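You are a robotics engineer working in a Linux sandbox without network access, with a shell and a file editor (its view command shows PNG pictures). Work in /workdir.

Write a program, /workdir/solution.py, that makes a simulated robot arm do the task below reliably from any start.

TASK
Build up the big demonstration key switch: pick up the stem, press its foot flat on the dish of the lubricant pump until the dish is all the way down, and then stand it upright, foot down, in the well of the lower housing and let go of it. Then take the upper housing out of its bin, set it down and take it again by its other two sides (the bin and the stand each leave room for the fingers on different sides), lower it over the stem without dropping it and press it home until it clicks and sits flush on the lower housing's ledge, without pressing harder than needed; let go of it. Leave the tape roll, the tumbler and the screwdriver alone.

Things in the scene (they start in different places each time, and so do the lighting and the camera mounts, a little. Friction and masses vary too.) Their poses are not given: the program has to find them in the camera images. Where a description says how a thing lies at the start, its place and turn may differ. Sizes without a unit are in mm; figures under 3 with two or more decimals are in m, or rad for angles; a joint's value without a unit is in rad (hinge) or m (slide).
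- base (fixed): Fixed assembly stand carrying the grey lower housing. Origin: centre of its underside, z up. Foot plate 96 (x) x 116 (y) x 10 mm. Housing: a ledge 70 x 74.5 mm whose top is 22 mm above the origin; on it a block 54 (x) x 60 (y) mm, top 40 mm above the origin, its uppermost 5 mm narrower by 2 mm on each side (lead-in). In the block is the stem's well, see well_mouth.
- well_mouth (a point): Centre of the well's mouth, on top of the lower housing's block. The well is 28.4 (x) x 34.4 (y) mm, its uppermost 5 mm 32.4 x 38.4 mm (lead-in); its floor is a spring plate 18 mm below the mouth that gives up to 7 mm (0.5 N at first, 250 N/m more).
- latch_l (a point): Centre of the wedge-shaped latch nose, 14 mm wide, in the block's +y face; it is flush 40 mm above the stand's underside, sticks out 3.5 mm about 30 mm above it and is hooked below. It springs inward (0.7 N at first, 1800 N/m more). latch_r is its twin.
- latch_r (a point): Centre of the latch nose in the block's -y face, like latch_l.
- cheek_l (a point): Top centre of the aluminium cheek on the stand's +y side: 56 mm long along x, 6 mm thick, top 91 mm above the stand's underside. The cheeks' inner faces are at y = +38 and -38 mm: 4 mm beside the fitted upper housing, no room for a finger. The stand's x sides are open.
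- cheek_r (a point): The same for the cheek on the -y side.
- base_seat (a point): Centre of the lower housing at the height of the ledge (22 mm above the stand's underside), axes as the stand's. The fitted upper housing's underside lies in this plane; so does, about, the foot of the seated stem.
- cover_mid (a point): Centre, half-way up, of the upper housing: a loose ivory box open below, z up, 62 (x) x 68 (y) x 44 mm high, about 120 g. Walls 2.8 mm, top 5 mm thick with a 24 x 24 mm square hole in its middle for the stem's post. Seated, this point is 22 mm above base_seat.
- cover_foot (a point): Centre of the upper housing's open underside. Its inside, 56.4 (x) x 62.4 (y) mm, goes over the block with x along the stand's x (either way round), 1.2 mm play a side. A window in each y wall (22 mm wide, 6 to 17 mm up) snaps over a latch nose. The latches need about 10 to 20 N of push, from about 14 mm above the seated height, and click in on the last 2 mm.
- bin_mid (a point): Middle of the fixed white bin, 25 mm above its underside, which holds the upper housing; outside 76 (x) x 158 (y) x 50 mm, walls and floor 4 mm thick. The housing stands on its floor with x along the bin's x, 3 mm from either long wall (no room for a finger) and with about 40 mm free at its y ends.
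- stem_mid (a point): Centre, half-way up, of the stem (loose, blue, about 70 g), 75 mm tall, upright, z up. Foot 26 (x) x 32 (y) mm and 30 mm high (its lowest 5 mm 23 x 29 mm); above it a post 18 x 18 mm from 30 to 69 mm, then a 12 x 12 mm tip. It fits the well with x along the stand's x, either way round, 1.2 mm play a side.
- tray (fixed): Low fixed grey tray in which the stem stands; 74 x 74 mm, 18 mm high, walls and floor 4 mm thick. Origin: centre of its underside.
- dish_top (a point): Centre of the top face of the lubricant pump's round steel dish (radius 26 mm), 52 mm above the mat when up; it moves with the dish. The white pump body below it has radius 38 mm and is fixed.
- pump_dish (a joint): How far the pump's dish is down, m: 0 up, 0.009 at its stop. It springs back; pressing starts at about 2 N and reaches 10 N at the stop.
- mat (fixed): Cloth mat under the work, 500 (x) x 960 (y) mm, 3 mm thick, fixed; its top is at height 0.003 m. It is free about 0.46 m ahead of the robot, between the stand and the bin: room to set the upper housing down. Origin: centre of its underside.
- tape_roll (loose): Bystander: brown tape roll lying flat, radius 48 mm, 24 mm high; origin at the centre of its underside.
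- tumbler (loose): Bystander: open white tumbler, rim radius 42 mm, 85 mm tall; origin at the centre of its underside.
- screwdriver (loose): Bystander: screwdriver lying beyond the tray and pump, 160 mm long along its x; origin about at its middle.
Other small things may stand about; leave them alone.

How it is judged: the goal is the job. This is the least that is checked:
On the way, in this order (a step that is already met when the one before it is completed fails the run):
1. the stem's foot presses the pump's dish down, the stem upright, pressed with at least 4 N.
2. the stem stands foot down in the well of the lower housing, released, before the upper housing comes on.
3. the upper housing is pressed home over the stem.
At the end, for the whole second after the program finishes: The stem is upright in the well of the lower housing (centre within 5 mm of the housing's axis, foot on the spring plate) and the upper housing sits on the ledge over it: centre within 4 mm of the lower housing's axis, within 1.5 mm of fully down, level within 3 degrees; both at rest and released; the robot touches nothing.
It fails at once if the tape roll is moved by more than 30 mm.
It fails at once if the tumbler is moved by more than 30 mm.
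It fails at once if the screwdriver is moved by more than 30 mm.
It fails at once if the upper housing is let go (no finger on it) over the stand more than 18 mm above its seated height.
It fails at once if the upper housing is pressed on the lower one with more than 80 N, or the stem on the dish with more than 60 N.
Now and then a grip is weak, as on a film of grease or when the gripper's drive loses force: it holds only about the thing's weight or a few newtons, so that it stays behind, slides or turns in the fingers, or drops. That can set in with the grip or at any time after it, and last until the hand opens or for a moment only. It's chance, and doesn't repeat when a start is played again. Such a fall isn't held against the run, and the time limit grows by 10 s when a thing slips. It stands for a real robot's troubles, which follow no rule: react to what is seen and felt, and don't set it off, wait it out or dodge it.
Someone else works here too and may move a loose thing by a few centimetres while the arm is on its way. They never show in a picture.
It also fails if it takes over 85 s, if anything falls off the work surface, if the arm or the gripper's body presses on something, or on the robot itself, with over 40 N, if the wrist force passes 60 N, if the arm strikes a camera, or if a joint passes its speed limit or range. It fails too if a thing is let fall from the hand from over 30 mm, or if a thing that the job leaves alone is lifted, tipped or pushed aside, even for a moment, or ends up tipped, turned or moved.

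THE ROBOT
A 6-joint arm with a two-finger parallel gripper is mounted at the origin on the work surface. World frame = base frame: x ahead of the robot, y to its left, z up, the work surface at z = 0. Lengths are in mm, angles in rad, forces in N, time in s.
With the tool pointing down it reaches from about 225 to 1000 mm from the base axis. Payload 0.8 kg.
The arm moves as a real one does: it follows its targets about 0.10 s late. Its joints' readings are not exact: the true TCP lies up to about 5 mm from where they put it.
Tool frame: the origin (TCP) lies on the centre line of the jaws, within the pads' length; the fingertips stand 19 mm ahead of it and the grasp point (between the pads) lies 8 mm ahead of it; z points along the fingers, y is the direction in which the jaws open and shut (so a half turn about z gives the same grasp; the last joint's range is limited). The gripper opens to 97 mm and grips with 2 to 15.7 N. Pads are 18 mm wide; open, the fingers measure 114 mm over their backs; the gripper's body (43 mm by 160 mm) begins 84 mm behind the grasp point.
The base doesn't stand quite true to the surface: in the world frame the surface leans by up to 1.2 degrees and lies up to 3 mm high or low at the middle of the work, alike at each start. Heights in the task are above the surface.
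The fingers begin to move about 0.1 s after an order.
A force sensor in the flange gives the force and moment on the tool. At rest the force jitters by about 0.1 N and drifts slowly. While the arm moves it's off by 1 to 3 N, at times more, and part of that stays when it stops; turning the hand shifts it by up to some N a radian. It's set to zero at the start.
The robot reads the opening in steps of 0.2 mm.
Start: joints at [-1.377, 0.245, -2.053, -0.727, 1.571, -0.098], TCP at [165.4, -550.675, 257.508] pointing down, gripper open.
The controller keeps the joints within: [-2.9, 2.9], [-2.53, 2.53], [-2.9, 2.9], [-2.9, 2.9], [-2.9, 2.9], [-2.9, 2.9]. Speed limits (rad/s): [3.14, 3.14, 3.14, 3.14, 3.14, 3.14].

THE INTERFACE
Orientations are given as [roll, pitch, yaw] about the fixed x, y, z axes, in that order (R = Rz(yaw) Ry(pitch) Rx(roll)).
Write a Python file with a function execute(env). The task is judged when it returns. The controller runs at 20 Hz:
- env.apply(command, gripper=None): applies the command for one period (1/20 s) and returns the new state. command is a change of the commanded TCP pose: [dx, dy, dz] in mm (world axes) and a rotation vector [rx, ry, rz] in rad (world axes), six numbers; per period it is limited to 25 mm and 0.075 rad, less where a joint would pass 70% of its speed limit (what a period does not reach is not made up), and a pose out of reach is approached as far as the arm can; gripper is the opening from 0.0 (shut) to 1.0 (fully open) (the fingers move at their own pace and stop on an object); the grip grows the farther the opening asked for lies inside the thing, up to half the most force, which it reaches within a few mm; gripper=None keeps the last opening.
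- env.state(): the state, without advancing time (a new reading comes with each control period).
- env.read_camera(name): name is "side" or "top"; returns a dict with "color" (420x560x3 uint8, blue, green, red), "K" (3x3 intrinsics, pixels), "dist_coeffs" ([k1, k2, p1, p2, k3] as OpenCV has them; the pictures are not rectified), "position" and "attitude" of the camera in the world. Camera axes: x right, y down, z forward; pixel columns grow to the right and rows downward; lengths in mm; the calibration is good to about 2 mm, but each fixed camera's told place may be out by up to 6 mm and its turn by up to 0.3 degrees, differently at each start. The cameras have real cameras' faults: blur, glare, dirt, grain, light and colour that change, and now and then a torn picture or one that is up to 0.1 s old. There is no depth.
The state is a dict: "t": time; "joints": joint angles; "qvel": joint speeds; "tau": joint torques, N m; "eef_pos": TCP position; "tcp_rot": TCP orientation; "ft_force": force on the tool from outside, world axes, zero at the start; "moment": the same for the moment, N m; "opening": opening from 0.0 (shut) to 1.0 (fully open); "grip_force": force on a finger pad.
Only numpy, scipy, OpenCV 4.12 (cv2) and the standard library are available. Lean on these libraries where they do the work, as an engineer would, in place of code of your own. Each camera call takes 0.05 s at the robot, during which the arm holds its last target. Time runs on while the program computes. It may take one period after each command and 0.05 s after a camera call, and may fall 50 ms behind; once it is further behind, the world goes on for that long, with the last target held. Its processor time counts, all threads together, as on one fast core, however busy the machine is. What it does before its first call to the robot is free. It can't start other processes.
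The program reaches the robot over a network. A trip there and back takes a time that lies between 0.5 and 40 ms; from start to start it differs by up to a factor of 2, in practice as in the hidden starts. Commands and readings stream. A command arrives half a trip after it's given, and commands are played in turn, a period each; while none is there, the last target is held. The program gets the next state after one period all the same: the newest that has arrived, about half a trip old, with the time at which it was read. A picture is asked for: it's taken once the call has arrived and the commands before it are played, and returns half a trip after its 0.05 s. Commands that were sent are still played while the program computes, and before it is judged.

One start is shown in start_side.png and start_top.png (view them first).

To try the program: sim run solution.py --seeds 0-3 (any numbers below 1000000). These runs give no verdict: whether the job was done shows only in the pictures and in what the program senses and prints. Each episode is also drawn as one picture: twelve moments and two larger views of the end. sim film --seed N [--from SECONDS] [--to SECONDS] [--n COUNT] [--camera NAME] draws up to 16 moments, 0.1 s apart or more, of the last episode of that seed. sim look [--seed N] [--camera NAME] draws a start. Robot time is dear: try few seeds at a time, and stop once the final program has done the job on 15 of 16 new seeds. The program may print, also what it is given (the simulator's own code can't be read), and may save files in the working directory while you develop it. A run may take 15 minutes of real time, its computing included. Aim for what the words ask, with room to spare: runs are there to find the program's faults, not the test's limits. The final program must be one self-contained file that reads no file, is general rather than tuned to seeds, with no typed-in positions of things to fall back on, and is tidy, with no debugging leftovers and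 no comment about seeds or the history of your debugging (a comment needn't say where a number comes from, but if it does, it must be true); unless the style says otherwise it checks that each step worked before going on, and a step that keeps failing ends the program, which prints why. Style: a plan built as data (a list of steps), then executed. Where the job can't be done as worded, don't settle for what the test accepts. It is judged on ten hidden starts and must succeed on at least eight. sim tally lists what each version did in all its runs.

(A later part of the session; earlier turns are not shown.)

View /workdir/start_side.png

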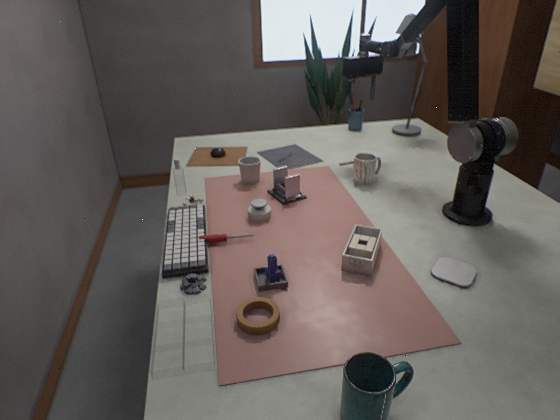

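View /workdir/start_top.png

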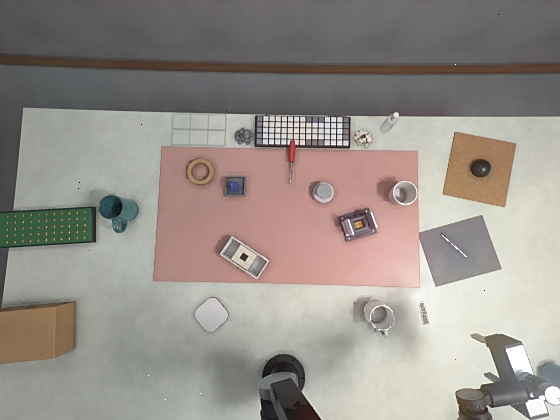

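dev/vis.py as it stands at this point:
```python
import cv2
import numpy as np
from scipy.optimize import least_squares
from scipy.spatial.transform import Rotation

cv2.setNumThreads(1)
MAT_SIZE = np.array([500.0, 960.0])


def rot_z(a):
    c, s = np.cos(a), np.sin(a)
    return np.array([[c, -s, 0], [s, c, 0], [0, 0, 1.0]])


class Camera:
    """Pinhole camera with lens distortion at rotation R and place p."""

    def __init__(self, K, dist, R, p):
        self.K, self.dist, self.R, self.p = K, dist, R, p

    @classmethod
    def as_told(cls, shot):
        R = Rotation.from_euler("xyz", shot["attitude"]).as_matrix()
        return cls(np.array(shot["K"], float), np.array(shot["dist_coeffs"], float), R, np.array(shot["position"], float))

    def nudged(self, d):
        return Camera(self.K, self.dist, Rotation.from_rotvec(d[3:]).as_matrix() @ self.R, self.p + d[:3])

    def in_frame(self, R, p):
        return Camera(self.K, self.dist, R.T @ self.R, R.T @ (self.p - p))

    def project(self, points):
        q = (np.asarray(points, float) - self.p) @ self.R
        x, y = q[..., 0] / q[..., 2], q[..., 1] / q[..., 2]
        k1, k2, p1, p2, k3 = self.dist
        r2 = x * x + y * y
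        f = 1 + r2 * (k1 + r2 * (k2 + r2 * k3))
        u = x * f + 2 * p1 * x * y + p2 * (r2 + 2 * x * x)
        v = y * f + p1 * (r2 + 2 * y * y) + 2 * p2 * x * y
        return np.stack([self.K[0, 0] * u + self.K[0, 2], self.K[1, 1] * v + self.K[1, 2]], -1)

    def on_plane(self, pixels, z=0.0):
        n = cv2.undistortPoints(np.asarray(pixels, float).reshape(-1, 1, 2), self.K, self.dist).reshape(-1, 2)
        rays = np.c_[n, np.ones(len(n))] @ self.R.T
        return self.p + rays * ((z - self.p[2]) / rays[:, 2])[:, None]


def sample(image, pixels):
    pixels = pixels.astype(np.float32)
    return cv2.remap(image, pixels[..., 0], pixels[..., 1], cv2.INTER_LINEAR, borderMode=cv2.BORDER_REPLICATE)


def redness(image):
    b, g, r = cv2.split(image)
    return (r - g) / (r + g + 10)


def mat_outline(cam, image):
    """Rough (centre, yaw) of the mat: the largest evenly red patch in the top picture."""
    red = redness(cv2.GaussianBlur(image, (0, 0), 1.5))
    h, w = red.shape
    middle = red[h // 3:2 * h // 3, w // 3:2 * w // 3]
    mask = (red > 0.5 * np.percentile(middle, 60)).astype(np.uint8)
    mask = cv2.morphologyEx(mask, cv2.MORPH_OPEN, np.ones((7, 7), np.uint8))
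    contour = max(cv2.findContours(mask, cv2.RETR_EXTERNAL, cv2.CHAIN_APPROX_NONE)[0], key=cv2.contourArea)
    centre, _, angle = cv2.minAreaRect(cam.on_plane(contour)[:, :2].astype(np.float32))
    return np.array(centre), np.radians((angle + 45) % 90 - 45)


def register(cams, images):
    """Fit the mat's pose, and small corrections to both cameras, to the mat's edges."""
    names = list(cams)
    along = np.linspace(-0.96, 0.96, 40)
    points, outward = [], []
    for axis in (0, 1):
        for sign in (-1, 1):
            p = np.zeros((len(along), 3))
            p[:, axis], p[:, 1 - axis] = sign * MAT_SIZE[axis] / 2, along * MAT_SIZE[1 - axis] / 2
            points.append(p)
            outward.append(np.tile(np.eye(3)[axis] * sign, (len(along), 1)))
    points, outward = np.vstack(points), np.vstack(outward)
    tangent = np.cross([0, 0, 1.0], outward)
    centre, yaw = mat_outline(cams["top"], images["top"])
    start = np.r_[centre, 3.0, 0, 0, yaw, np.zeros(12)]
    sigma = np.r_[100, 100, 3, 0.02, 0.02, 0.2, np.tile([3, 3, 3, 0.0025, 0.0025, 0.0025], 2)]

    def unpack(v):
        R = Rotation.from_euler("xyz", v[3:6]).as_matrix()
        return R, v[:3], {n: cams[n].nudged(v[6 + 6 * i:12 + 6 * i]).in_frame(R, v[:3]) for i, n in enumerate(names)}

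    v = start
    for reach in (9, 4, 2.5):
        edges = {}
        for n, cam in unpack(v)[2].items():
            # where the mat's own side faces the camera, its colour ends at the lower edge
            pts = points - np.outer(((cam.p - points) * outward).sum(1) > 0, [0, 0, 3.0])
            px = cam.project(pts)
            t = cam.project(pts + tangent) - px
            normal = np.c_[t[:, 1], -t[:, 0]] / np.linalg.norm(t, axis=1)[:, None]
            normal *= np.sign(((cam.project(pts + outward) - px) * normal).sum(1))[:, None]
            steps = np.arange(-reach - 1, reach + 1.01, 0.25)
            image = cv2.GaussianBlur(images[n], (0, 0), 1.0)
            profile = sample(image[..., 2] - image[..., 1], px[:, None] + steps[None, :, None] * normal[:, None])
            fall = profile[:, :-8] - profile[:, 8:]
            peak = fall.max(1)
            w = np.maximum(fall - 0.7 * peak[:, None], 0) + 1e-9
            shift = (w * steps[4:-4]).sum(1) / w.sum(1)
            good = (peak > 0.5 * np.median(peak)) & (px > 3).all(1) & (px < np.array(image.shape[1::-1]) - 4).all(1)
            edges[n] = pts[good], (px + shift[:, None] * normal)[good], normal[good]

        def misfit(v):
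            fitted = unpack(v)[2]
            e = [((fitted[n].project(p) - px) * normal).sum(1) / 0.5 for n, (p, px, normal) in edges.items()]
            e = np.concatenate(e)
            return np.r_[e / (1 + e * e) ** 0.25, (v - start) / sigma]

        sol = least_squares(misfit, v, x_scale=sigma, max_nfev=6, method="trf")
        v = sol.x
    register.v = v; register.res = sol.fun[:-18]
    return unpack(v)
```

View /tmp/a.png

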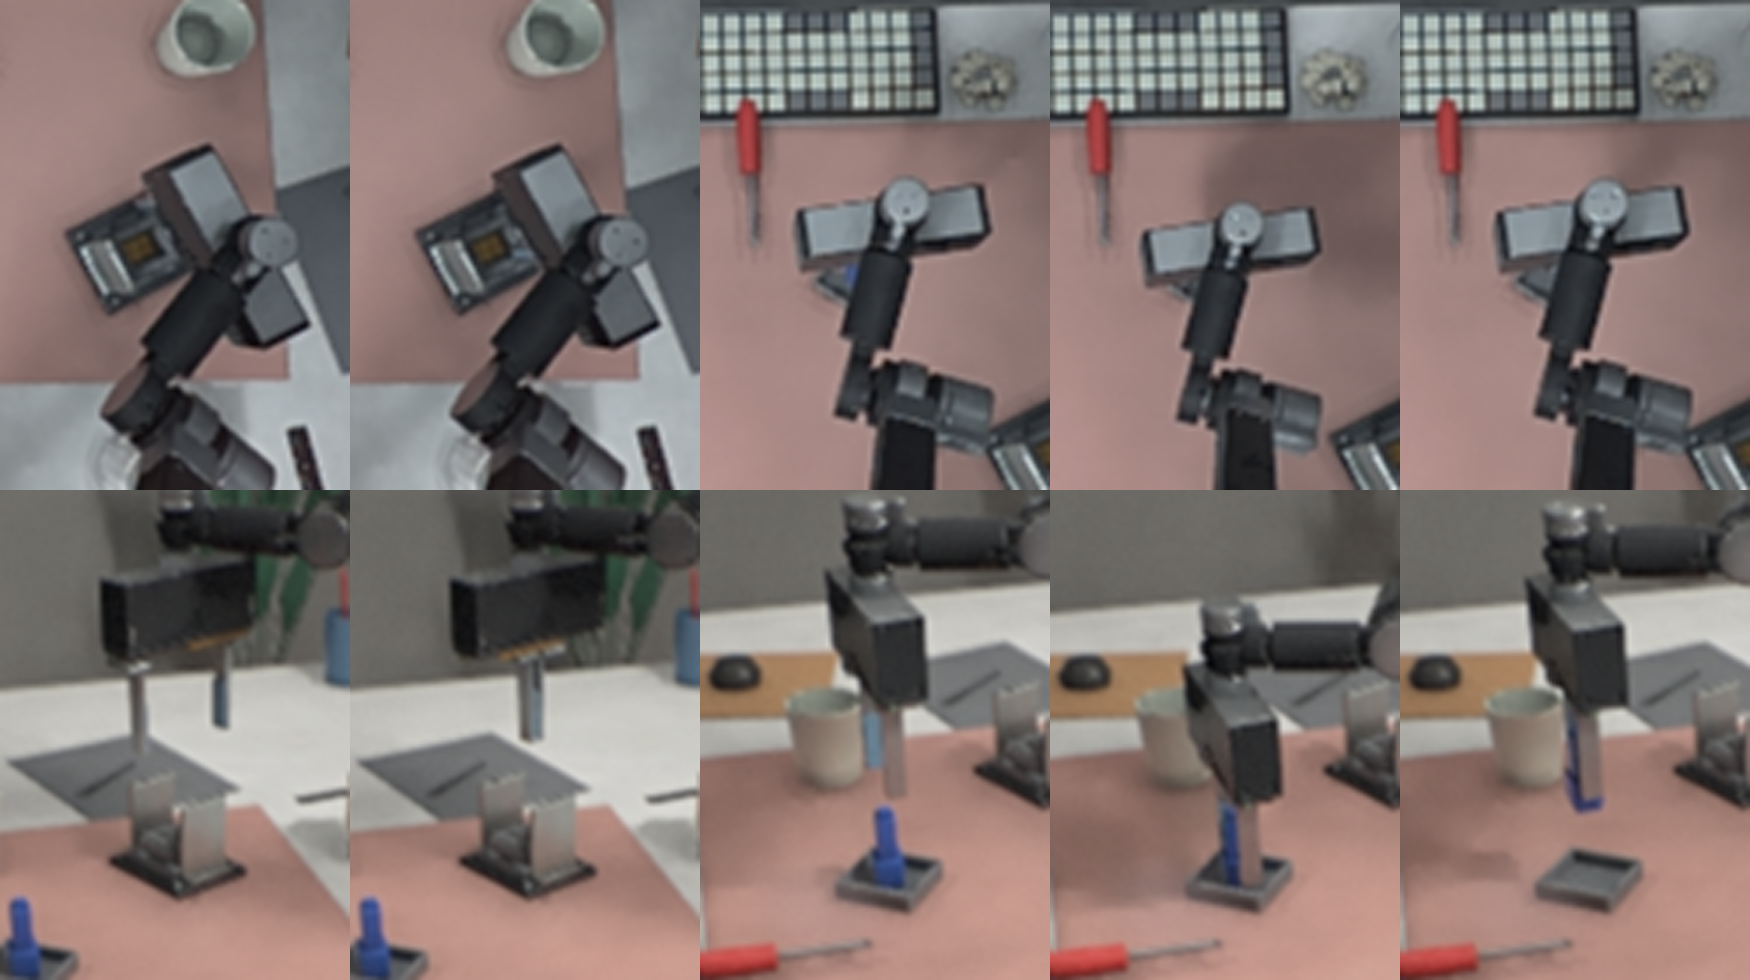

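```bash
cd /workdir; cat > solution.py <<'E'
"""Assemble the demonstration key switch.

The cameras find everything to within a few millimetres; touch supplies the rest.
The stand is felt with the fingers, and each loose part is squeezed from two
directions, which centres it in the hand. PLAN, at the end, lists the steps.

All work is done in the mat's frame: origin at the middle of its top, z along its
normal, mm and rad. A thing's pose is [x, y, z of its underside, yaw].
"""
from collections import Counter, namedtuple

import cv2
import numpy as np
from scipy.optimize import least_squares
from scipy.spatial.transform import Rotation

cv2.setNumThreads(1)

# ---------------------------------------------------------------- robot
PERIOD = 0.05
START_TCP = np.array([165.4, -550.675, 257.508])
TIP = 19.0                      # fingertips ahead of the TCP
FULL_OPENING = 97.0
PAD_WIDTH = 18.2
FINGER_THICKNESS = 8.5
WRIST_RANGE = 2.5               # how far the hand may be turned from the arm's bearing
UP = np.array([0.0, 0.0, 1.0])

# ---------------------------------------------------------------- work
MAT_SIZE = np.array([500.0, 960.0])
CHEEK_TOP, CHEEK_INSIDE, CHEEK_MIDDLE, CHEEK_LENGTH = 91.0, 38.0, 41.0, 56.0
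SEAT, BLOCK_TOP = 22.0, 40.0
STEM_FOOT, STEM_POST, STEM_SHOULDER, STEM_HEIGHT = (26.0, 32.0), 18.0, 30.0, 75.0
COVER_SIZE, COVER_HEIGHT = (62.0, 68.0), 44.0
COVER_GRIP = 22.0               # fingertips above the cover's underside, clear of its windows
DISH_TOP, DISH_TRAVEL = 52.0, 9.0
FLOOR = 4.0                     # of the tray and of the bin
BIN_INSIDE, BIN_HEIGHT = (68.0, 150.0), 50.0


class Failed(Exception):
    """A step did not have the effect it should."""


class Slipped(Failed):
    """The part is no longer properly in the hand."""


def rot_z(a):
    c, s = np.cos(a), np.sin(a)
    return np.array([[c, -s, 0], [s, c, 0], [0, 0, 1.0]])


def heading(a):
    return np.array([np.cos(a), np.sin(a), 0.0])


# ================================================================ shapes
# A shape is a list of upright prisms (outline, bottom, top, tint). A tint is
# (log brightness against the mat, unlikeness to the mat, yellowness).
WHITE, PALE, GREY, DARK = (0.4, 1, 0), (0.0, 1, 0), (-0.3, 1, 0), (-0.7, 1, 0)
IVORY, BRASS, BLUE = (0.4, 1, 0.1), (-0.1, 1, 1), (-0.6, 1, -1)


def rectangle(sx, sy):
    return np.array([[-1, -1], [1, -1], [1, 1], [-1, 1]]) * [sx / 2, sy / 2]


def box(sx, sy, z0, z1, tint, cx=0.0, cy=0.0):
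    return [(rectangle(sx, sy) + [cx, cy], z0, z1, tint)]


def ring(sx, sy, inner_x, inner_y, z0, z1, tint):
    wx, wy = (sx - inner_x) / 2, (sy - inner_y) / 2
    return [prism for s in (-1, 1) for prism in box(wx, sy, z0, z1, tint, cx=s * (sx - wx) / 2)
            + box(inner_x, wy, z0, z1, tint, cy=s * (sy - wy) / 2)]


def disc(radius, z0, z1, tint):
    a = np.arange(16) * np.pi / 8
    return [(radius * np.c_[np.cos(a), np.sin(a)], z0, z1, tint)]


SHAPES = {
    "stand": box(96, 116, 0, 10, DARK) + box(70, 74.5, 10, 21, GREY) + box(28.4, 34.4, 21, 22, BRASS)
    + ring(54, 60, 28.4, 34.4, 21, 35, GREY) + ring(50, 56, 32.4, 38.4, 35, 40, GREY)
    + box(56, 6, 10, 91, PALE, cy=41) + box(56, 6, 10, 91, PALE, cy=-41),
    "bin": box(68, 150, 0, 4, PALE) + ring(76, 158, 68, 150, 0, 50, WHITE),
    "cover": box(40, 40, 33, 34, DARK) + ring(62, 68, 40, 40, 0, 34, IVORY) + ring(62, 68, 24, 24, 34, 44, IVORY),
    "pump": disc(38, 0, 30, WHITE) + disc(14, 30, 47, GREY) + disc(26, 47, 52, PALE),
    "tray": box(66, 66, 0, 4, GREY) + ring(74, 74, 66, 66, 0, 18, GREY),
    "stem": box(23, 29, 0, 5, BLUE) + box(26, 32, 5, 30, BLUE) + box(18, 18, 30, 69, BLUE) + box(12, 12, 69, 75, BLUE),
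}


def placed(shape, pose):
    R = rot_z(pose[3])[:2, :2]
    return [(c @ R.T + pose[:2], z0 + pose[2], z1 + pose[2], tint) for c, z0, z1, tint in SHAPES[shape]]


def corners_of(shape, pose):
    return np.vstack([np.c_[c, np.full(len(c), z)] for c, z0, z1, _ in placed(shape, pose) for z in (z0, z1)])


def local(pose, points):
    """Points given in a thing's frame, in the mat's."""
    return np.asarray(points, float) @ rot_z(pose[3]).T + pose[:3]


# ================================================================ cameras
class Camera:
    """Pinhole camera with lens distortion, at rotation R and place p."""

    def __init__(self, K, dist, R, p):
        self.K, self.dist, self.R, self.p = K, dist, R, p

    @classmethod
    def as_told(cls, shot):
        R = Rotation.from_euler("xyz", shot["attitude"]).as_matrix()
        return cls(np.array(shot["K"], float), np.array(shot["dist_coeffs"], float), R, np.array(shot["position"]))

    def nudged(self, d):
        return Camera(self.K, self.dist, Rotation.from_rotvec(d[3:]).as_matrix() @ self.R, self.p + d[:3])

    def in_frame(self, R, p):
        return Camera(self.K, self.dist, R.T @ self.R, R.T @ (self.p - p))

    def project(self, points):
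        """As cv2.projectPoints, without the cost of its Jacobian."""
        q = (np.asarray(points, float) - self.p) @ self.R
        x, y = q[..., 0] / q[..., 2], q[..., 1] / q[..., 2]
        k1, k2, p1, p2, k3 = self.dist
        r2 = x * x + y * y
        radial = 1 + r2 * (k1 + r2 * (k2 + r2 * k3))
        u = x * radial + 2 * p1 * x * y + p2 * (r2 + 2 * x * x)
        v = y * radial + p1 * (r2 + 2 * y * y) + 2 * p2 * x * y
        return np.stack([self.K[0, 0] * u + self.K[0, 2], self.K[1, 1] * v + self.K[1, 2]], -1)

    def on_plane(self, pixels, z=0.0):
        n = cv2.undistortPoints(np.asarray(pixels, float).reshape(-1, 1, 2), self.K, self.dist).reshape(-1, 2)
        rays = np.c_[n, np.ones(len(n))] @ self.R.T
        return self.p + rays * ((z - self.p[2]) / rays[:, 2])[:, None]


View = namedtuple("View", "cam image")


def sample(image, pixels):
    pixels = pixels.astype(np.float32)
    return cv2.remap(image, pixels[..., 0], pixels[..., 1], cv2.INTER_LINEAR, borderMode=cv2.BORDER_REPLICATE)


def rough_mat_pose(cam, image):
    """Centre and yaw of the largest red patch in the top picture."""
    _, g, r = cv2.split(cv2.GaussianBlur(image, (0, 0), 1.5))
    red = (r - g) / (r + g + 10)
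    h, w = red.shape
    mask = (red > 0.5 * np.percentile(red[h // 3:2 * h // 3, w // 3:2 * w // 3], 60)).astype(np.uint8)
    mask = cv2.morphologyEx(mask, cv2.MORPH_OPEN, np.ones((7, 7), np.uint8))
    contours = cv2.findContours(mask, cv2.RETR_EXTERNAL, cv2.CHAIN_APPROX_NONE)[0]
    if not contours:
        raise Failed("the mat is not in the top picture")
    outline = cam.on_plane(max(contours, key=cv2.contourArea))[:, :2]
    centre, _, angle = cv2.minAreaRect(outline.astype(np.float32))
    return np.array(centre), np.radians((angle + 45) % 90 - 45)


def mat_edges(cam, image, reach):
    """Points of the mat's rim, the pixels they are seen at, and the edge's normal there."""
    along = np.linspace(-0.96, 0.96, 40)[:, None]
    sides = [np.array(n, float) for n in ((1, 0, 0), (-1, 0, 0), (0, 1, 0), (0, -1, 0))]
    points = np.vstack([(n + along * np.cross(UP, n)) * np.r_[MAT_SIZE / 2, 0] for n in sides])
    outward = np.repeat(sides, len(along), 0)
    points[((cam.p - points) * outward).sum(1) > 0, 2] = -3.0   # a side facing the camera ends at its lower edge
    px = cam.project(points)
    t = cam.project(points + np.cross(UP, outward)) - px
    normal = np.c_[t[:, 1], -t[:, 0]] / np.linalg.norm(t, axis=1)[:, None]
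    normal *= np.sign(((cam.project(points + outward) - px) * normal).sum(1))[:, None]
    steps = np.arange(-reach - 1, reach + 1.01, 0.25)
    red = cv2.GaussianBlur(image[..., 2] - image[..., 1], (0, 0), 1.0)
    profile = sample(red, px[:, None] + steps[None, :, None] * normal[:, None])
    fall = profile[:, :-8] - profile[:, 8:]
    peak = fall.max(1)
    weight = np.maximum(fall - 0.7 * peak[:, None], 0) + 1e-9
    shift = weight @ steps[4:-4] / weight.sum(1)
    good = (peak > 0.5 * np.median(peak)) & (px > 3).all(1) & (px < np.array(red.shape[::-1]) - 4).all(1)
    return points[good], (px + shift[:, None] * normal)[good], normal[good]


def register(cams, images):
    """Fit the mat's pose, and small corrections to both cameras, to the mat's edges.

    Returns the mat's rotation and place in the world, and the cameras in the mat's frame.
    """
    centre, yaw = rough_mat_pose(cams["top"], images["top"])
    start = np.r_[centre, 3.0, 0, 0, yaw, np.zeros(12)]
    sigma = np.r_[100, 100, 3, 0.02, 0.02, 0.2, np.tile([3, 3, 3, 0.0025, 0.0025, 0.0025], 2)]

    def unpack(v):
        R = Rotation.from_euler("xyz", v[3:6]).as_matrix()
        return R, v[:3], {n: cams[n].nudged(d).in_frame(R, v[:3]) for n, d in zip(cams, v[6:].reshape(2, 6))}

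    def misfit(v, edges):
        fitted = unpack(v)[2]
        e = np.concatenate([((fitted[n].project(p) - px) * normal).sum(1) for n, (p, px, normal) in edges.items()]) / 0.5
        return np.r_[e / (1 + e * e) ** 0.25, (v - start) / sigma]

    v = start
    for reach in (9, 4, 2.5):
        edges = {n: mat_edges(cam, images[n], reach) for n, cam in unpack(v)[2].items()}
        result = least_squares(misfit, v, x_scale=sigma, max_nfev=6, args=(edges,))
        v = result.x
    if np.median(np.abs(result.fun)) > 0.8:
        raise Failed("the cameras do not agree on where the mat is")
    return unpack(v)


# ================================================================ rough search in the top picture
CELL = 3.0
GRID = np.stack(np.meshgrid(*(np.arange(-s / 2 - 45, s / 2 + 45, CELL) for s in MAT_SIZE), indexing="ij"), -1)


def tints_of(view):
    """Each pixel's tint, judged against the bare mat nearby."""
    h, w = view.image.shape[:2]
    area = np.zeros((h, w), np.uint8)
    outline = view.cam.project(np.c_[rectangle(*MAT_SIZE - 20), np.zeros(4)])
    cv2.fillConvexPoly(area, outline.round().astype(np.int32), 1)
    b, g, r = cv2.split(np.log(view.image + 8))
    colour = np.dstack([g, r - g, g - b])
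    typical = np.median(colour[area > 0], 0)
    bare = ((area > 0) & (np.abs(colour - typical) < [0.35, 0.5 * typical[1], 0.12]).all(2)).astype(np.float32)

    def smooth(a):
        small = cv2.resize(a, (w // 4, h // 4), interpolation=cv2.INTER_AREA)
        return cv2.resize(cv2.GaussianBlur(small, (0, 0), 4), (w, h))

    mat = (smooth(colour * bare[..., None]) + 0.01 * typical) / (smooth(bare)[..., None] + 0.01)
    d = colour - mat
    unlike = np.clip(np.hypot(d[..., 1], d[..., 2]) / mat[..., 1], 0, 1)
    return np.dstack([np.clip(d[..., 0], -0.9, 0.5), unlike, np.clip(d[..., 2] / 0.4, -1, 1)]).astype(np.float32)


def plan_view(cam, image, z):
    """The picture resampled on GRID at height z."""
    return sample(image, cam.project(np.dstack([GRID, np.full(GRID.shape[:2], z)])))


def near(pose, radius):
    return np.linalg.norm(GRID - pose[:2], axis=2) < radius


def search(plan, parts, yaws, allowed):
    """Score and pose of the best match for parts, a list of (shape, height), in a plan view of tints."""
    best = -1.0, None
    for yaw in yaws:
        prisms = sorted((p for shape, z in parts for p in placed(shape, np.array([0, 0, z, yaw]))), key=lambda p: p[2])
        half = np.ceil(np.abs(np.vstack([p[0] for p in prisms])).max(0) / CELL).astype(int) + 3
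        size = 2 * half + 1
        fine = np.zeros((*size * 3, 3), np.float32)
        for outline, _, _, tint in prisms:
            cv2.fillConvexPoly(fine, ((outline / CELL + half) * 3 + 1).round().astype(np.int32)[:, ::-1].copy(), tint)
        template = cv2.GaussianBlur(cv2.resize(fine, tuple(size[::-1]), interpolation=cv2.INTER_AREA), (0, 0), 1.0)
        padded = cv2.copyMakeBorder(plan, half[0], half[0], half[1], half[1], cv2.BORDER_REPLICATE)
        _, score, _, (j, i) = cv2.minMaxLoc(cv2.matchTemplate(padded, template, cv2.TM_CCOEFF_NORMED),
                                            allowed.astype(np.uint8))
        if score > best[0]:
            best = score, np.r_[GRID[i, j], 0, yaw]
    return best


# ================================================================ fine fit
class Sketch:
    """Draws the scene around some things as flat faces, and fits the faces' colours to a picture.

    A scene is a dict of shape name to pose.
    """

    FINE = 4                                # drawn this many times finer than the picture
    BLUR = 0.7
    LIKENESS = np.array([0.3, 8.0, 8.0])    # faces of one material differ in brightness, hardly in hue

    def __init__(self, view, scene, names, margin=6):
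        self.cam, self.names = view.cam, names
        px = self.cam.project(np.vstack([corners_of(n, scene[n]) for n in names]))
        self.origin = np.maximum(px.min(0).astype(int) - margin, 0)
        end = np.minimum(px.max(0).astype(int) + margin + 2, view.image.shape[1::-1])
        self.size = tuple(int(s) for s in end - self.origin)
        window = view.image[self.origin[1]:end[1], self.origin[0]:end[0]]
        b, g, r = cv2.split(cv2.GaussianBlur(window, (0, 0), 0.6) + 15)
        self.photo = np.dstack([9 * (b + g + r) / np.median(b + g + r), 20 * (r - g) / (r + g), 20 * (g - b) / (g + b)])
        self.list_faces(scene)

    def list_faces(self, scene):
        """List the visible faces in painter's order: layer by layer upward, far sides first, tops last."""
        prisms = []
        for name, pose in scene.items():
            px = self.cam.project(corners_of(name, pose)) - self.origin
            if (px.max(0) > 0).all() and (px.min(0) < self.size).all():
                prisms += [(name, *prism) for prism in SHAPES[name]]
        levels = np.unique([scene[name][2] + z for name, _, z0, z1, _ in prisms for z in (z0, z1)])
        faces, materials = [], []
        for name, outline, z0, z1, tint in prisms:
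            pose = scene[name]
            outline = outline - 0.3 * np.sign(outline - outline.mean(0))    # filled polygons come out a little fat
            eye = (rot_z(-pose[3]) @ (self.cam.p - pose[:3]))[:2]
            cuts = levels[(levels >= z0 + pose[2]) & (levels <= z1 + pose[2])]
            for a, b in zip(outline, np.roll(outline, -1, 0)):
                if (b[1] - a[1]) * (eye[0] - a[0]) > (b[0] - a[0]) * (eye[1] - a[1]):
                    materials.append((name, tint))
                    far = np.hypot(*((a + b) / 2 - eye))
                    faces += [((hi, -far), name, len(materials), np.c_[[a, b, b, a], np.array([lo, lo, hi, hi]) - pose[2]])
                              for lo, hi in zip(cuts, cuts[1:])]
            materials.append((name, tint))
            faces.append(((cuts[-1], 0), name, len(materials), np.c_[outline, np.full(len(outline), z1)]))
        faces.sort(key=lambda f: f[0])
        self.labels = [f[2] for f in faces]
        self.points = np.vstack([f[3] for f in faces])
        self.owners = np.array([f[1] for f in faces for _ in f[3]])
        self.ends = np.cumsum([0] + [len(f[3]) for f in faces])
        self.is_subject = np.array([False] + [name in self.names for name, _ in materials])
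        kinds = np.array([materials.index(m) for m in materials])
        same = kinds[:, None] == kinds
        self.spread = np.eye(len(kinds)) - 0.999 * same / same.sum(1)
        self.rows = {name: self.owners == name for name in {f[1] for f in faces}}

    def draw(self, scene):
        """Picture of face labels, 0 where there is none."""
        points = np.empty_like(self.points)
        for name, rows in self.rows.items():
            points[rows] = local(scene[name], self.points[rows])
        px = np.round(((self.cam.project(points) - self.origin + 0.5) * self.FINE - 0.5) * 16).astype(np.int32)
        canvas = np.zeros((self.size[1] * self.FINE, self.size[0] * self.FINE), np.uint8)
        for label, a, b in zip(self.labels, self.ends, self.ends[1:]):
            cv2.fillConvexPoly(canvas, px[a:b], label, cv2.LINE_8, 4)
        return canvas

    def soften(self, fine):
        coarse = cv2.resize(fine.astype(np.float32, copy=False), self.size, interpolation=cv2.INTER_AREA)
        return cv2.GaussianBlur(coarse, (0, 0), self.BLUR)

    def frame(self, scenes):
        """Choose the pixels to compare, and guess the background there from its surroundings."""
        covered = subject = False
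        for scene in scenes:
            if len(scenes) > 1:
                self.list_faces(scene)
            canvas = self.draw(scene)
            covered = covered | (self.soften(canvas > 0) > 0.04)
            subject = subject | (self.soften(self.is_subject[canvas]) > 0.04)
        self.used = cv2.dilate(subject.astype(np.uint8), np.ones((3, 3), np.uint8)) > 0
        free = (~covered).astype(np.float32)
        total, weight = 1e-6 * self.photo.mean((0, 1)), 1e-6
        for sigma, share in ((1.2, 1.0), (4.0, 0.01)):
            total = total + share * cv2.GaussianBlur(self.photo * free[..., None], (0, 0), sigma)
            weight = weight + share * cv2.GaussianBlur(free, (0, 0), sigma)[..., None]
        self.background = (total / weight)[self.used]

    def compare(self, scene):
        """Fit the faces' colours and return the robust cost that remains."""
        (w, h), count = self.size, len(self.is_subject)
        cell = (np.arange(h).repeat(self.FINE)[:, None] * w + np.arange(w).repeat(self.FINE)) * count
        shares = np.bincount((cell + self.draw(scene)).ravel(), minlength=w * h * count).astype(np.float32)
        shares = cv2.GaussianBlur(shares.reshape(h, w, -1) / self.FINE ** 2, (0, 0), self.BLUR)[self.used]
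        self.shares = shares[:, 1:]
        target = self.photo[self.used] - shares[:, :1] * self.background
        self.weight = np.ones_like(target)
        for _ in range(2):
            weighted = self.shares.T * self.weight.T[:, None]
            self.solver = np.linalg.inv(weighted @ self.shares + self.LIKENESS[:, None, None] * self.spread) @ weighted
            colours = (self.solver @ target.T[..., None])[..., 0].T
            self.error = target - self.shares @ colours
            self.weight = 1 / (1 + self.error ** 2)
        self.palette = np.vstack([[0, 0, 0, 1], np.c_[colours, np.zeros(len(colours))]]).astype(np.float32)
        return np.log1p(self.error ** 2).sum() + (self.LIKENESS * colours * (self.spread @ colours)).sum()

    def paint(self, scene):
        soft = self.soften(self.palette.take(self.draw(scene), 0))[self.used]
        return soft[:, :3] + soft[:, 3:] * self.background

    def normal_equations(self, scene, steps):
        self.frame([scene])
        self.compare(scene)
        J = np.stack([self.paint(moved(scene, n, d)) - self.paint(moved(scene, n, -d)) for n, d in steps]) / 2
        J -= (self.shares @ (self.solver @ J.T)).T      # less what a change of colours would explain
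        weighted = (J * self.weight).reshape(len(J), -1)
        return weighted @ J.reshape(len(J), -1).T, weighted @ self.error.ravel()


def moved(scene, name, change):
    return {**scene, name: scene[name] + change}


def fit(views, scene, names, rounds=8):
    """The scene with the named things' places and yaws refined against the views (Gauss-Newton)."""
    steps = []
    for name in names:
        radius = max(np.linalg.norm(prism[0], axis=1).max() for prism in SHAPES[name])
        changes = np.diag([1.5, 1.5, 0, 1.8 / radius])[[0, 1] if name == "pump" else [0, 1, 3]]
        steps += [(name, change) for change in changes]
    sketches = [Sketch(view, scene, names) for view in views]
    for _ in range(rounds):
        H, g = map(sum, zip(*(sketch.normal_equations(scene, steps) for sketch in sketches)))
        amounts = np.clip(1.3 * np.linalg.solve(H + 0.05 * np.eye(len(g)), g), -2, 2)
        for amount, (name, change) in zip(amounts, steps):
            scene = moved(scene, name, amount * change)
        if np.abs(amounts).max() < 0.1:
            break
    return scene


def best_of(views, scenes, names):
    """The one of several scenes that explains the views best."""
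    costs = np.zeros(len(scenes))
    for view in views:
        sketch = Sketch(view, {n: p for scene in scenes[::-1] for n, p in scene.items()},
                        [n for n in names if any(n in scene for scene in scenes)])
        sketch.frame(scenes)
        for k, scene in enumerate(scenes):
            sketch.list_faces(scene)
            costs[k] += sketch.compare(scene)
    return scenes[costs.argmin()]


def fit_turned(views, scene, name, count):
    """Fit a thing whose yaw is not known even roughly."""
    turned = [moved(scene, name, [0, 0, 0, a]) for a in np.arange(count) * np.pi / count]
    return fit(views, best_of(views, turned, [name]), [name])


def blueness(image):
    b, g, r = cv2.split(cv2.GaussianBlur(image, (0, 0), 0.7) + 10)
    return (b - np.maximum(g, r)) / b


def shows_stem(view, pose):
    """Whether the top of the stem's post is seen where pose puts it."""
    points = local(pose, [[[0, 0, z] for z in (58, 62, 66, 70)]])
    return np.median(sample(blueness(view.image), view.cam.project(points))) > 0.12


def shows_cover(view, pose):
    """Whether the cover's dark hole, and its bright top around it, are seen where pose puts them."""
    points = local(pose, [np.c_[np.vstack([[0, 0], rectangle(44, 48)]), np.full(5, COVER_HEIGHT)]])
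    hole, *top = sample(view.image[..., 1], view.cam.project(points))[0]
    return hole < 0.72 * np.median(top)


# ================================================================ arm
class Arm:
    """Moves the hand in the mat's frame. A hand pose is [x, y, z of the fingertips, yaw, pitch].

    At yaw 0 the jaws shut along y. Pitch swings the fingers about the jaws' axis.
    """

    SPEED, LIFT_SPEED, TURN_SPEED, JOINT_SPEED = 420.0, 220.0, 1.4, 1.9
    SMOOTHING = 5                           # periods over which speed changes are spread

    def __init__(self, env, R, p):
        self.env, self.R, self.p = env, R, p
        self.base = -R.T @ p
        self.gap = FULL_OPENING
        self.held = None                    # width of the part in the hand
        self.read(env.state())
        self.sent = R.T @ (START_TCP - p), self.rot
        self.target = np.r_[self.tip, np.arctan2(self.rot[1, 0], self.rot[0, 0]), 0]

    def read(self, state):
        self.rot = self.R.T @ Rotation.from_euler("xyz", state["tcp_rot"]).as_matrix()
        self.tip = self.R.T @ (state["eef_pos"] - self.p) + TIP * self.rot[:, 2]
        self.force = self.R.T @ state["ft_force"]
        self.moment = self.R.T @ state["moment"]
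        self.width = state["opening"] * FULL_OPENING
        self.pad_force = state["grip_force"]

    @property
    def yaw(self):
        return self.target[3]

    def step(self, target=None):
        if target is not None:
            self.target = np.array(target, float)
        rot = Rotation.from_euler("xyz", [np.pi, self.target[4], self.target[3]]).as_matrix()
        tcp = self.target[:3] - TIP * rot[:, 2]
        turn = Rotation.from_matrix(rot @ self.sent[1].T).as_rotvec()
        command = np.r_[self.R @ (tcp - self.sent[0]), self.R @ turn]
        self.sent = tcp, rot
        self.read(self.env.apply(command, self.gap / FULL_OPENING))
        if self.held is not None and self.width < self.held - 3:
            self.held = None
            raise Slipped("the part has left the fingers")

    def wait(self, seconds):
        for _ in range(round(seconds / PERIOD)):
            self.step()

    def bearing(self, point):
        return np.arctan2(point[1] - self.base[1], point[0] - self.base[0])

    def yaw_for(self, point, jaws, every=np.pi):
        """The nearest yaw within the wrist's range that shuts the jaws along the direction `jaws`."""
        options = jaws + np.pi / 2 + every * np.arange(-8, 9)
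        options = options[np.abs(options - self.bearing(point)) < WRIST_RANGE]
        return options[np.abs(options - self.yaw).argmin()]

    def follow(self, *poses):
        """Run through the poses, rounding the corners a little. Entries left out stay as they are."""
        path = [self.target]
        for pose in poses:
            a = path[-1]
            b = np.r_[pose, a[len(pose):]]
            swing = abs(self.bearing(b) - self.bearing(a) - b[3] + a[3])
            seconds = max(np.linalg.norm(b[:3] - a[:3]) / self.SPEED, abs(b[2] - a[2]) / self.LIFT_SPEED,
                          np.linalg.norm(b[3:] - a[3:]) / self.TURN_SPEED, swing / self.JOINT_SPEED)
            if seconds > 1e-3:
                path += [b] * 2 * (len(path) > 1 and False)
                path += [a] * 2 * (len(path) > 1) + list(np.linspace(a, b, int(seconds / PERIOD) + 2)[1:])
        n = self.SMOOTHING
        path = np.array([path[0]] * (n - 2) + path + [path[-1]] * (n - 1))
        if np.ptp(path, axis=0).any():
            for pose in np.lib.stride_tricks.sliding_window_view(path, n, axis=0).mean(2):
                self.step(pose)

    def rise_to(self, z):
        self.follow(np.r_[self.target[:2], z])

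    def settle(self, tolerance=0.6, seconds=0.8):
        for _ in range(round(seconds / PERIOD)):
            if np.linalg.norm(self.tip - self.target[:3]) < tolerance:
                return
            self.step()

    def creep(self, goal, speed, touched):
        """Move straight to goal unless touched() turns true; returns the fingertips' place if it does."""
        start = self.target[:3].copy()
        count = int(np.linalg.norm(goal - start) / (speed * PERIOD)) + 1
        for point in [*np.linspace(start, goal, count + 1)[1:], goal, goal]:
            self.step(np.r_[point, self.target[3:]])
            if touched():
                where = self.tip.copy()
                way = (goal - start) / np.linalg.norm(goal - start)
                self.step(np.r_[point + way * ((where - point) @ way), self.target[3:]])
                return where
        return None

    def lower(self, z, speed, touched):
        return self.creep(np.r_[self.target[:2], z], speed, touched)

    def finger_touch(self):
        """A test that turns true when the empty fingers meet something."""
        return lambda: self.pad_force > 0.6

    def upward_force(self):
        """A function giving the rise of the upward force on the hand from now on."""
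        readings = []
        for _ in range(3):
            self.step()
            readings.append(self.force[2])
        return lambda: self.force[2] - np.mean(readings)

    def set_gap(self, gap):
        """Move the fingers to gap, or as far as they get, and return their opening."""
        self.held, self.gap = None, gap
        self.wait(0.15)
        for _ in range(25):
            before = self.width
            self.step()
            if abs(self.width - gap) < 2 or abs(self.width - before) < 0.3:
                break
        return self.width

    def grip(self, *widths):
        """Shut the fingers on a part that should have one of these widths, and return which."""
        self.set_gap(0.0)
        for _ in range(8):
            self.step()
            for width in widths:
                if abs(self.width - width) < 1.2 and self.pad_force > 5:
                    self.held = width
                    return width
        raise Failed(f"the fingers shut to {self.width:.1f} mm with {self.pad_force:.1f} N, not firmly on the part")


# ================================================================ the job
class Job:
    """What is known of the scene, and the steps of the work."""

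    def __init__(self, env):
        self.env = env
        self.arm = None
        self.scene = {}                     # poses as the cameras see them
        self.shift = np.zeros(3)            # from there to where the arm finds them
        self.stand = None                   # pose as felt
        self.in_hand = np.zeros(3)          # the held part's underside from the fingertips, in the hand's yaw
        self.stem_jaws = 0.0                # direction of the jaws in the held stem's frame
        self.cover_on_mat = None            # pose as set down
        self.greased = False

    # ------------------------------------------------------------ looking
    def picture(self, name, count=3):
        shots = [self.env.read_camera(name) for _ in range(count)]
        return shots[0], np.median([s["color"] for s in shots], 0).astype(np.float32)

    def view(self, name, count=3):
        return View(self.cams[name], self.picture(name, count)[1])

    def survey(self):
        shots = {name: self.picture(name) for name in ("top", "side")}
        images = {name: image for name, (_, image) in shots.items()}
        R, p, self.cams = register({name: Camera.as_told(shot) for name, (shot, _) in shots.items()}, images)
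        views = [View(self.cams[name], images[name]) for name in ("top", "side")]
        top, tints = self.cams["top"], tints_of(views[0])
        yaws = np.radians(np.arange(0, 180, 12))
        groups = [([("stand", 0)], 20, yaws), ([("bin", 0), ("cover", FLOOR)], 48, yaws),
                  ([("pump", 0)], 40, [0]), ([("tray", 0), ("stem", FLOOR)], 20, yaws[:8])]
        scene, allowed = {}, (np.abs(GRID) < MAT_SIZE / 2).all(2)
        for parts, z, turns in groups:
            score, pose = search(plan_view(top, tints, z), parts, turns, allowed)
            if score < 0.5:
                raise Failed(f"the {parts[0][0]} is not in the top picture")
            scene.update({name: pose + [0, 0, z, 0] for name, z in parts})
            allowed &= ~near(pose, 65)
        scene["stem"][:2] = self.blue_spot(views[0], near(scene["tray"], 45))
        for parts, _, _ in groups:
            scene = fit(views, scene, [name for name, _ in parts])
        self.scene = fit_turned(views, scene, "stem", 12)
        self.map_heights(tints)
        self.arm = Arm(self.env, R, p)

    def blue_spot(self, top, allowed):
        """Middle of the bluest stem-sized patch in the top view."""
        blue = cv2.GaussianBlur(plan_view(top.cam, blueness(top.image), 35), (0, 0), 2.5)
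        _, peak, _, (j, i) = cv2.minMaxLoc(blue, allowed.astype(np.uint8))
        if peak < 0.04:
            raise Failed("the stem is not in the top picture")
        return GRID[i, j]

    def map_heights(self, tints):
        """How high things stand on GRID. Whatever is not recognised counts as tall as the cheeks."""
        unlike = cv2.GaussianBlur(plan_view(self.cams["top"], tints, 0)[..., 1], (0, 0), 1.0)
        self.heights = np.where((unlike > 0.55) | (np.abs(GRID) > MAT_SIZE / 2).any(2), CHEEK_TOP, 0.0)
        for name, top in (("tray", 18), ("pump", DISH_TOP), ("bin", BIN_HEIGHT), ("stand", SEAT + STEM_HEIGHT)):
            corners = corners_of(name, self.scene[name])
            seen_at = self.cams["top"].on_plane(self.cams["top"].project(corners))
            cells = ((np.vstack([corners, seen_at])[:, :2] - GRID[0, 0]) / CELL).round().astype(np.int32)
            area = cv2.fillConvexPoly(np.zeros(unlike.shape, np.uint8), cv2.convexHull(cells[:, ::-1].copy()), 1)
            self.heights[cv2.dilate(area, np.ones((7, 7), np.uint8)) > 0] = top

    def is_still_there(self, name):
        """Check from the side, with the hand waiting above it, that a part has not been moved."""
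        shows = shows_stem if name == "stem" else shows_cover
        for count in (1, 3):
            side = self.view("side", count)
            pose = fit([side], self.scene, [name], rounds=4)[name]
            if shows(side, pose) and np.linalg.norm((pose - self.scene[name])[:2]) < 6:
                return True
        return False

    def look_again(self, name):
        """Take the arm out of both cameras' way and find a loose part anew."""
        arm = self.arm
        aside = max(arm.bearing(self.scene[name]) - 0.5, arm.bearing(arm.R.T @ START_TCP + arm.base))
        self.travel(np.r_[(arm.base + 480 * heading(aside))[:2], 200], arm.yaw + aside - arm.bearing(arm.target))
        arm.wait(0.2)
        views = [self.view("top"), self.view("side")]
        allowed = near(self.scene[name], 160)
        if name == "stem":
            pose = np.r_[self.blue_spot(views[0], allowed), 0, 0]
        else:
            plan = plan_view(views[0].cam, tints_of(views[0]), COVER_HEIGHT)
            pose = search(plan, [("cover", 0)], np.radians(np.arange(0, 90, 10)), allowed & ~near(self.scene["pump"], 40))[1]
        pose[2] = self.ground(pose)
        scene = fit(views, {**self.scene, name: pose}, [name], rounds=4)
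        self.scene = fit_turned(views, scene, name, 12 if name == "stem" else 2)
        shows = shows_stem if name == "stem" else shows_cover
        if not any(shows(view, self.scene[name]) for view in views):
            raise Failed(f"the {name} is not seen standing upright")

    def inside(self, name, point, size):
        pose = self.scene[name]
        return (np.abs((rot_z(-pose[3]) @ (point[:3] - pose[:3]))[:2]) < np.array(size) / 2).all()

    def ground(self, point):
        return FLOOR if self.inside("tray", point, (66, 66)) or self.inside("bin", point, BIN_INSIDE) else 0.0

    # ------------------------------------------------------------ moving
    def felt(self, name):
        """Where the arm will find a thing that the cameras have placed."""
        return self.scene[name] + np.r_[self.shift, 0]

    def travel(self, point, yaw):
        """Take the fingertips to point, passing over whatever stands in between."""
        arm = self.arm
        way = np.linspace(arm.target[:2], point[:2], 40) - self.shift[:2]
        cells = np.clip(((way - GRID[0, 0]) / CELL).astype(int), 0, np.array(self.heights.shape) - 1)
        highest = cv2.dilate(self.heights, np.ones((41, 41), np.uint8))[cells[:, 0], cells[:, 1]].max()
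        if arm.held is None:
            highest = max(highest, SEAT + STEM_HEIGHT)
        z = highest + self.shift[2] + 16 - (self.in_hand[2] if arm.held else 0)
        arm.follow(np.r_[arm.target[:2], max(z, arm.target[2])], np.r_[point[:2], max(z, point[2]), yaw], point)

    def hand_for(self, underside, yaw):
        """Where the fingertips are when the held part's underside is at the given point."""
        return underside - rot_z(yaw) @ self.in_hand

    def note_grip(self, underside):
        """Record how the part sits; the jaws have centred it in their own direction."""
        self.in_hand = rot_z(-self.arm.yaw) @ (underside - self.arm.tip) * [1, 0, 1]

    def reach_down(self, z, rims, what):
        """Lower the empty fingers to z, slowly past the heights of rims they could land on."""
        arm = self.arm
        for rim in rims:
            if arm.target[2] > rim + 12:
                arm.rise_to(rim + 7)
            if arm.lower(max(rim - 6, z), 25, arm.finger_touch()) is not None:
                raise Failed(f"a finger landed on {what}")
        if arm.target[2] > z:
            arm.rise_to(z)

    def hover_over(self, name, jaws, gap, every=np.pi):
        """Bring the hand above a loose part, finding the part again if it has been moved."""
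        for _ in range(3):
            pose = self.felt(name)
            self.arm.gap = gap
            self.travel(np.r_[pose[:2], 115 + self.shift[2]], self.arm.yaw_for(pose, pose[3] + jaws, every))
            if self.is_still_there(name):
                return pose
            print(f"the {name} is not where it was; looking again")
            self.look_again(name)
        raise Failed(f"the {name} is not seen under the hand")

    # ------------------------------------------------------------ steps
    def feel_stand(self):
        """Touch one cheek on its inside, its ends and its top."""
        arm = self.arm
        stand = np.array(self.scene["stand"])
        if np.sin(stand[3] + np.pi / 2) < 0:
            stand[3] += np.pi
        x_axis, y_axis = heading(stand[3]), heading(stand[3] + np.pi / 2)
        depth = CHEEK_TOP - 16

        arm.gap = 0.0
        self.travel(local(stand, [0, 15, depth]), arm.yaw_for(stand, stand[3]))
        touch = arm.creep(local(stand, [0, 48, depth]), 20, arm.finger_touch())
        if touch is None:
            raise Failed("no cheek was felt beside the fingers")
        stand[:3] += y_axis * ((touch - stand[:3]) @ y_axis + PAD_WIDTH / 2 - CHEEK_INSIDE)

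        arm.follow(local(stand, [0, 24, depth]))
        arm.set_gap(CHEEK_LENGTH + 32)
        arm.follow(local(stand, [0, CHEEK_MIDDLE, depth]))
        arm.wait(0.1)
        free = arm.force
        arm.set_gap(0.0)
        arm.wait(0.1)
        if not CHEEK_LENGTH - 1.5 < arm.width < CHEEK_LENGTH + 28:
            raise Failed("the cheek's ends were not felt")
        pushed = np.sign((arm.force - free) @ x_axis)      # the finger that touches draws the hand toward the middle
        stand[:3] += x_axis * ((arm.tip - stand[:3]) @ x_axis + pushed * (arm.width - CHEEK_LENGTH) / 2)

        arm.gap = arm.width + 8
        arm.wait(0.15)
        arm.follow(local(stand, [0, CHEEK_MIDDLE, CHEEK_TOP + 12]))
        arm.set_gap(CHEEK_LENGTH - 16)
        touch = arm.lower(CHEEK_TOP - 14, 14, arm.finger_touch())
        if touch is None:
            raise Failed("the cheek's top was not felt")
        stand[2] = touch[2] - CHEEK_TOP
        self.stand, self.shift = stand, stand[:3] - self.scene["stand"][:3]

    def take_stem(self):
        """Squeeze the foot, which centres it and tells which side that is; then grip the post the other way."""
        arm = self.arm
        stem = self.hover_over("stem", np.pi / 2, 64, every=np.pi / 2)
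        self.reach_down(stem[2] + 21, [stem[2] + STEM_HEIGHT, stem[2] + STEM_SHOULDER - 3], "the stem")
        arm.settle(1.5)
        width = arm.grip(*STEM_FOOT)
        centre = arm.tip.copy()
        self.scene["stem"][:2] = (centre - self.shift)[:2]
        self.stem_jaws = 0.0 if width == STEM_FOOT[1] else np.pi / 2
        arm.set_gap(width + 16)
        arm.follow(np.r_[centre[:2], stem[2] + STEM_SHOULDER + 6, arm.yaw_for(centre, arm.yaw)])
        arm.grip(STEM_POST)
        centre += arm.rot[:, 1] * ((arm.tip - centre) @ arm.rot[:, 1])
        arm.set_gap(STEM_POST + 2)
        shoulder = arm.lower(stem[2] + STEM_SHOULDER - 8, 12, arm.finger_touch())
        if shoulder is None:
            raise Failed("the stem's shoulder was not felt")
        arm.grip(STEM_POST)
        self.note_grip(np.r_[centre[:2], shoulder[2] - STEM_SHOULDER])

    def grease_stem(self):
        """Press the dish down until the force shows that it is at its stop."""
        if self.greased:
            return
        arm = self.arm
        dish = self.felt("pump")[:3] + DISH_TOP * UP
        yaw = arm.yaw
        hand = self.hand_for(dish, yaw)
        self.travel(hand + 10 * UP, yaw)
        push = arm.upward_force()
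        arm.lower(hand[2] - DISH_TRAVEL - 8, 18, lambda: push() > 6)
        for _ in range(50):
            if push() > 14:
                break
            arm.step(arm.target - [0, 0, 0.35, 0, 0])
        arm.wait(0.3)
        down = hand[2] - arm.tip[2]
        if push() < 12 or abs(down - DISH_TRAVEL) > 6:
            raise Failed(f"the dish took {push():.0f} N at {down:.0f} mm down")
        self.greased = True

    def seat_stem(self):
        """Lower the foot into the well, trying beside the middle if it catches on the rim, and let go."""
        arm = self.arm
        yaw = arm.yaw_for(self.stand, self.stand[3] + self.stem_jaws)
        self.travel(self.hand_for(local(self.stand, [0, 0, BLOCK_TOP + 10]), yaw), yaw)
        for dx, dy in NUDGES:
            seat = self.hand_for(local(self.stand, [dx, dy, SEAT - 0.5]), yaw)
            arm.follow(seat[:2])
            arm.settle()
            push = arm.upward_force()
            caught = arm.creep(seat, 22, lambda: push() > 4)
            if caught is None or caught[2] < seat[2] + 3:
                break
            print(f"the stem caught {caught[2] - seat[2]:.1f} mm above its seat")
            arm.rise_to(seat[2] + BLOCK_TOP - SEAT + 4)
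        else:
            raise Failed("the stem does not go into the well")
        arm.set_gap(STEM_POST + 14)
        self.scene["stem"] = self.scene["stand"] + [0, 0, SEAT, 0]
        arm.rise_to(self.stand[2] + SEAT + STEM_HEIGHT + 18)

    def take_cover(self):
        """Grip the cover by its y sides, where the bin leaves room."""
        arm = self.arm
        cover = self.hover_over("cover", np.pi / 2, COVER_SIZE[1] + 24)
        self.reach_down(cover[2] + COVER_GRIP, [cover[2] + COVER_HEIGHT], "the cover or the bin")
        arm.settle(2.0)
        arm.grip(COVER_SIZE[1])
        self.note_grip(cover[:3])

    def free_spot(self):
        """A bare place on the mat, with room for the open fingers, near the stand and on the way to it."""
        room = cv2.distanceTransform((self.heights == 0).astype(np.uint8), cv2.DIST_L2, 5) * CELL
        cost = (1.5 * np.linalg.norm(GRID - self.scene["stand"][:2], axis=2)
                + np.linalg.norm(GRID - self.scene["cover"][:2], axis=2) + 50 * np.maximum(72 - room, 0))
        best = np.unravel_index(cost.argmin(), cost.shape)
        if room[best] < 55:
            raise Failed("there is no free place on the mat")
        return np.r_[GRID[best], 0]

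    def set_cover_down(self):
        arm = self.arm
        spot = self.free_spot() + self.shift
        yaw = arm.yaw_for(spot, self.stand[3] + np.pi / 2)
        hand = self.hand_for(spot, yaw)
        self.travel(hand + 9 * UP, yaw)
        push = arm.upward_force()
        if arm.lower(hand[2] - 9, 16, lambda: push() > 3) is None:
            raise Failed("the mat was not felt under the cover")
        self.cover_on_mat = np.r_[(arm.tip + rot_z(yaw) @ self.in_hand)[:2], spot[2], yaw]
        self.scene["cover"] = self.cover_on_mat - np.r_[self.shift, 0]
        arm.set_gap(COVER_SIZE[1] + 22)

    def retake_cover(self):
        """Grip the cover by its x sides, where the stand leaves room."""
        arm, cover = self.arm, self.cover_on_mat
        above = np.r_[cover[:2], cover[2] + COVER_HEIGHT + 10]
        arm.follow(above, np.r_[above, arm.yaw_for(cover, cover[3])])
        self.reach_down(cover[2] + COVER_GRIP, [cover[2] + COVER_HEIGHT], "the cover")
        arm.settle()
        arm.grip(COVER_SIZE[0])
        self.note_grip(cover[:3])

    def lower_cover(self):
        """Lower the cover over the stem until the latches carry it, and let go."""
        arm = self.arm
        yaw = arm.yaw_for(self.stand, self.stand[3])
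        above = self.hand_for(local(self.stand, [0, 0, SEAT + STEM_HEIGHT + 12]), yaw)
        self.travel(above, yaw)
        arm.settle()
        push = arm.upward_force()
        seat = self.hand_for(local(self.stand, [0, 0, SEAT]), yaw)
        caught = arm.lower(seat[2] + BLOCK_TOP - SEAT + 6, 55, lambda: push() > 4)
        if caught is None:
            caught = arm.lower(seat[2] + 4, 12, lambda: push() > 6)
        height = arm.tip[2] - seat[2]
        if height > 15.5:
            raise Failed(f"the cover caught {height:.1f} mm above its seat")
        arm.set_gap(COVER_SIZE[0] + 10)

    def press_cover(self):
        """Push on the cover's top, a fingertip either side of the post, until it is down on the ledge."""
        arm = self.arm
        seated = local(self.stand, [0, 0, SEAT + COVER_HEIGHT])
        arm.follow(seated + 20 * UP)
        arm.set_gap(36)
        push = arm.upward_force()
        arm.lower(seated[2] - 4, 12, lambda: push() > (8 if arm.tip[2] < seated[2] + 0.6 else 32))
        height = arm.tip[2] - seated[2]
        if abs(height) > 1.0:
            raise Failed(f"the cover stopped {height:.1f} mm above its seat")
        arm.rise_to(seated[2] + 70)


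NUDGES = [(0, 0), (1.6, 0), (-1.6, 0), (0, 1.6), (0, -1.6)]

PLAN = [Job.survey, Job.feel_stand, Job.take_stem, Job.grease_stem, Job.seat_stem, Job.take_cover,
        Job.set_cover_down, Job.retake_cover, Job.lower_cover, Job.press_cover]


def execute(env):
    job = Job(env)
    for step in PLAN:
        try:
            step(job)
        except Failed as why:
            print(step.__name__, "failed:", why)
            job.arm.held = None
            job.arm.wait(1)
            return
        print(f"{env.state()['t']:5.1f} s  {step.__name__}")
E
cat > dev/tail.py <<'E'


_execute = execute
def execute(env):
    import pickle, time, sys
    log, pics = [], []
    class Spy:
        job = None
        def state(s): return env.state()
        def apply(s, c, g=None):
            st = env.apply(c, g); f = sys._getframe(1); arm = f.f_locals['self']; names = []
            while f and f.f_code.co_name != 'execute': names.append(f.f_code.co_name); f = f.f_back
            if f and 'job' in f.f_locals: s.job = f.f_locals['job']
            log.append(('/'.join(names[:0:-1]), st, arm.target.copy(), g)); return st
        def read_camera(s, n):
            r = env.read_camera(n); pics.append((env.state()['t'], n, r)); return r
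    spy = Spy()
    try: _execute(spy)
    finally:
        j = spy.job
        key = '%d' % round(pics[0][2]['position'][0] * 1000)
        info = {} if j is None else dict(R=j.arm.R, p=j.arm.p, scene=j.scene, stand=j.stand, shift=j.shift, cams={n: vars(c) for n, c in j.cams.items()})
        if j: print('log', key, 'shift', j.shift.round(1))
        pickle.dump(dict(log=log, pics=pics, **info), open('data/run_%s.pkl' % key, 'wb'))
E
cat > dev/run.sh <<'E'
cd /workdir; cat solution.py dev/tail.py > dev/spied.py; sim run dev/spied.py --seeds $1
E
cat > dev/show.py <<'E'
import sys,pickle,numpy as np
sys.path.insert(0,'.')
from solution import *
np.set_printoptions(precision=1,suppress=True,linewidth=200,floatmode='fixed')
d=pickle.load(open('data/run_%s.pkl'%sys.argv[1],'rb'));t0,t1=float(sys.argv[2]),float(sys.argv[3]);k=int(sys.argv[4]) if len(sys.argv)>4 else 1
R,p,S=d['R'],d['p'],d['stand'];Q=rot_z(S[3])
for tag,st,tg,g in d['log'][::k]:
    if t0<=st['t']<=t1:
        rot=R.T@Rotation.from_euler('xyz',st['tcp_rot']).as_matrix();tip=R.T@(st['eef_pos']-p)+19*rot[:,2]
        print('%.2f'%st['t'],tag[-24:],Q.T@(tip-S[:3]),'e',Q.T@(tip-tg[:3]),'F',Q.T@R.T@st['ft_force'],'M',(Q.T@R.T@st['moment']*100).round().astype(int),'%.1f %.1f'%(st['opening']*97,st['grip_force']))
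E
time sh dev/run.sh 0-1
```

```text
seed 0: ran (34.71 s, 0.88 s of it while the program computed)
  peaks (forces smoothed over 0.04 s; joint_speed as a share of its limit): {'wrist_N': 18.25, 'joint_speed': 0.44}
  printed:
      1.2 s  survey
      8.6 s  feel_stand
     15.7 s  take_stem
     19.3 s  grease_stem
    the stem caught 7.7 mm above its seat
    the stem caught 8.1 mm above its seat
    the stem caught 7.7 mm above its seat
    the stem caught 7.9 mm above its seat
    the stem caught 7.9 mm above its seat
    seat_stem failed: the stem does not go into the well
    log 471584 shift [2.1 0.3 4.4]
seed 1: ran (42.85 s, 0.88 s of it while the program computed)
  peaks (forces smoothed over 0.04 s; joint_speed as a share of its limit): {'wrist_N': 17.66, 'joint_speed': 0.46}
  printed:
      1.2 s  survey
      6.7 s  feel_stand
     13.7 s  take_stem
     17.7 s  grease_stem
     22.8 s  seat_stem
     26.6 s  take_cover
     30.1 s  set_cover_down
     33.3 s  retake_cover
     38.2 s  lower_cover
     41.5 s  press_cover
    log 454328 shift [ 4.1 -5.   4.9]
seed 0 drawn, picture: /workdir/pics/film_7_0.png
seed 1 drawn, picture: /workdir/pics/film_7_1.png
2 run

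real	0m37.169s
user	0m0.036s
sys	0m0.012s
```

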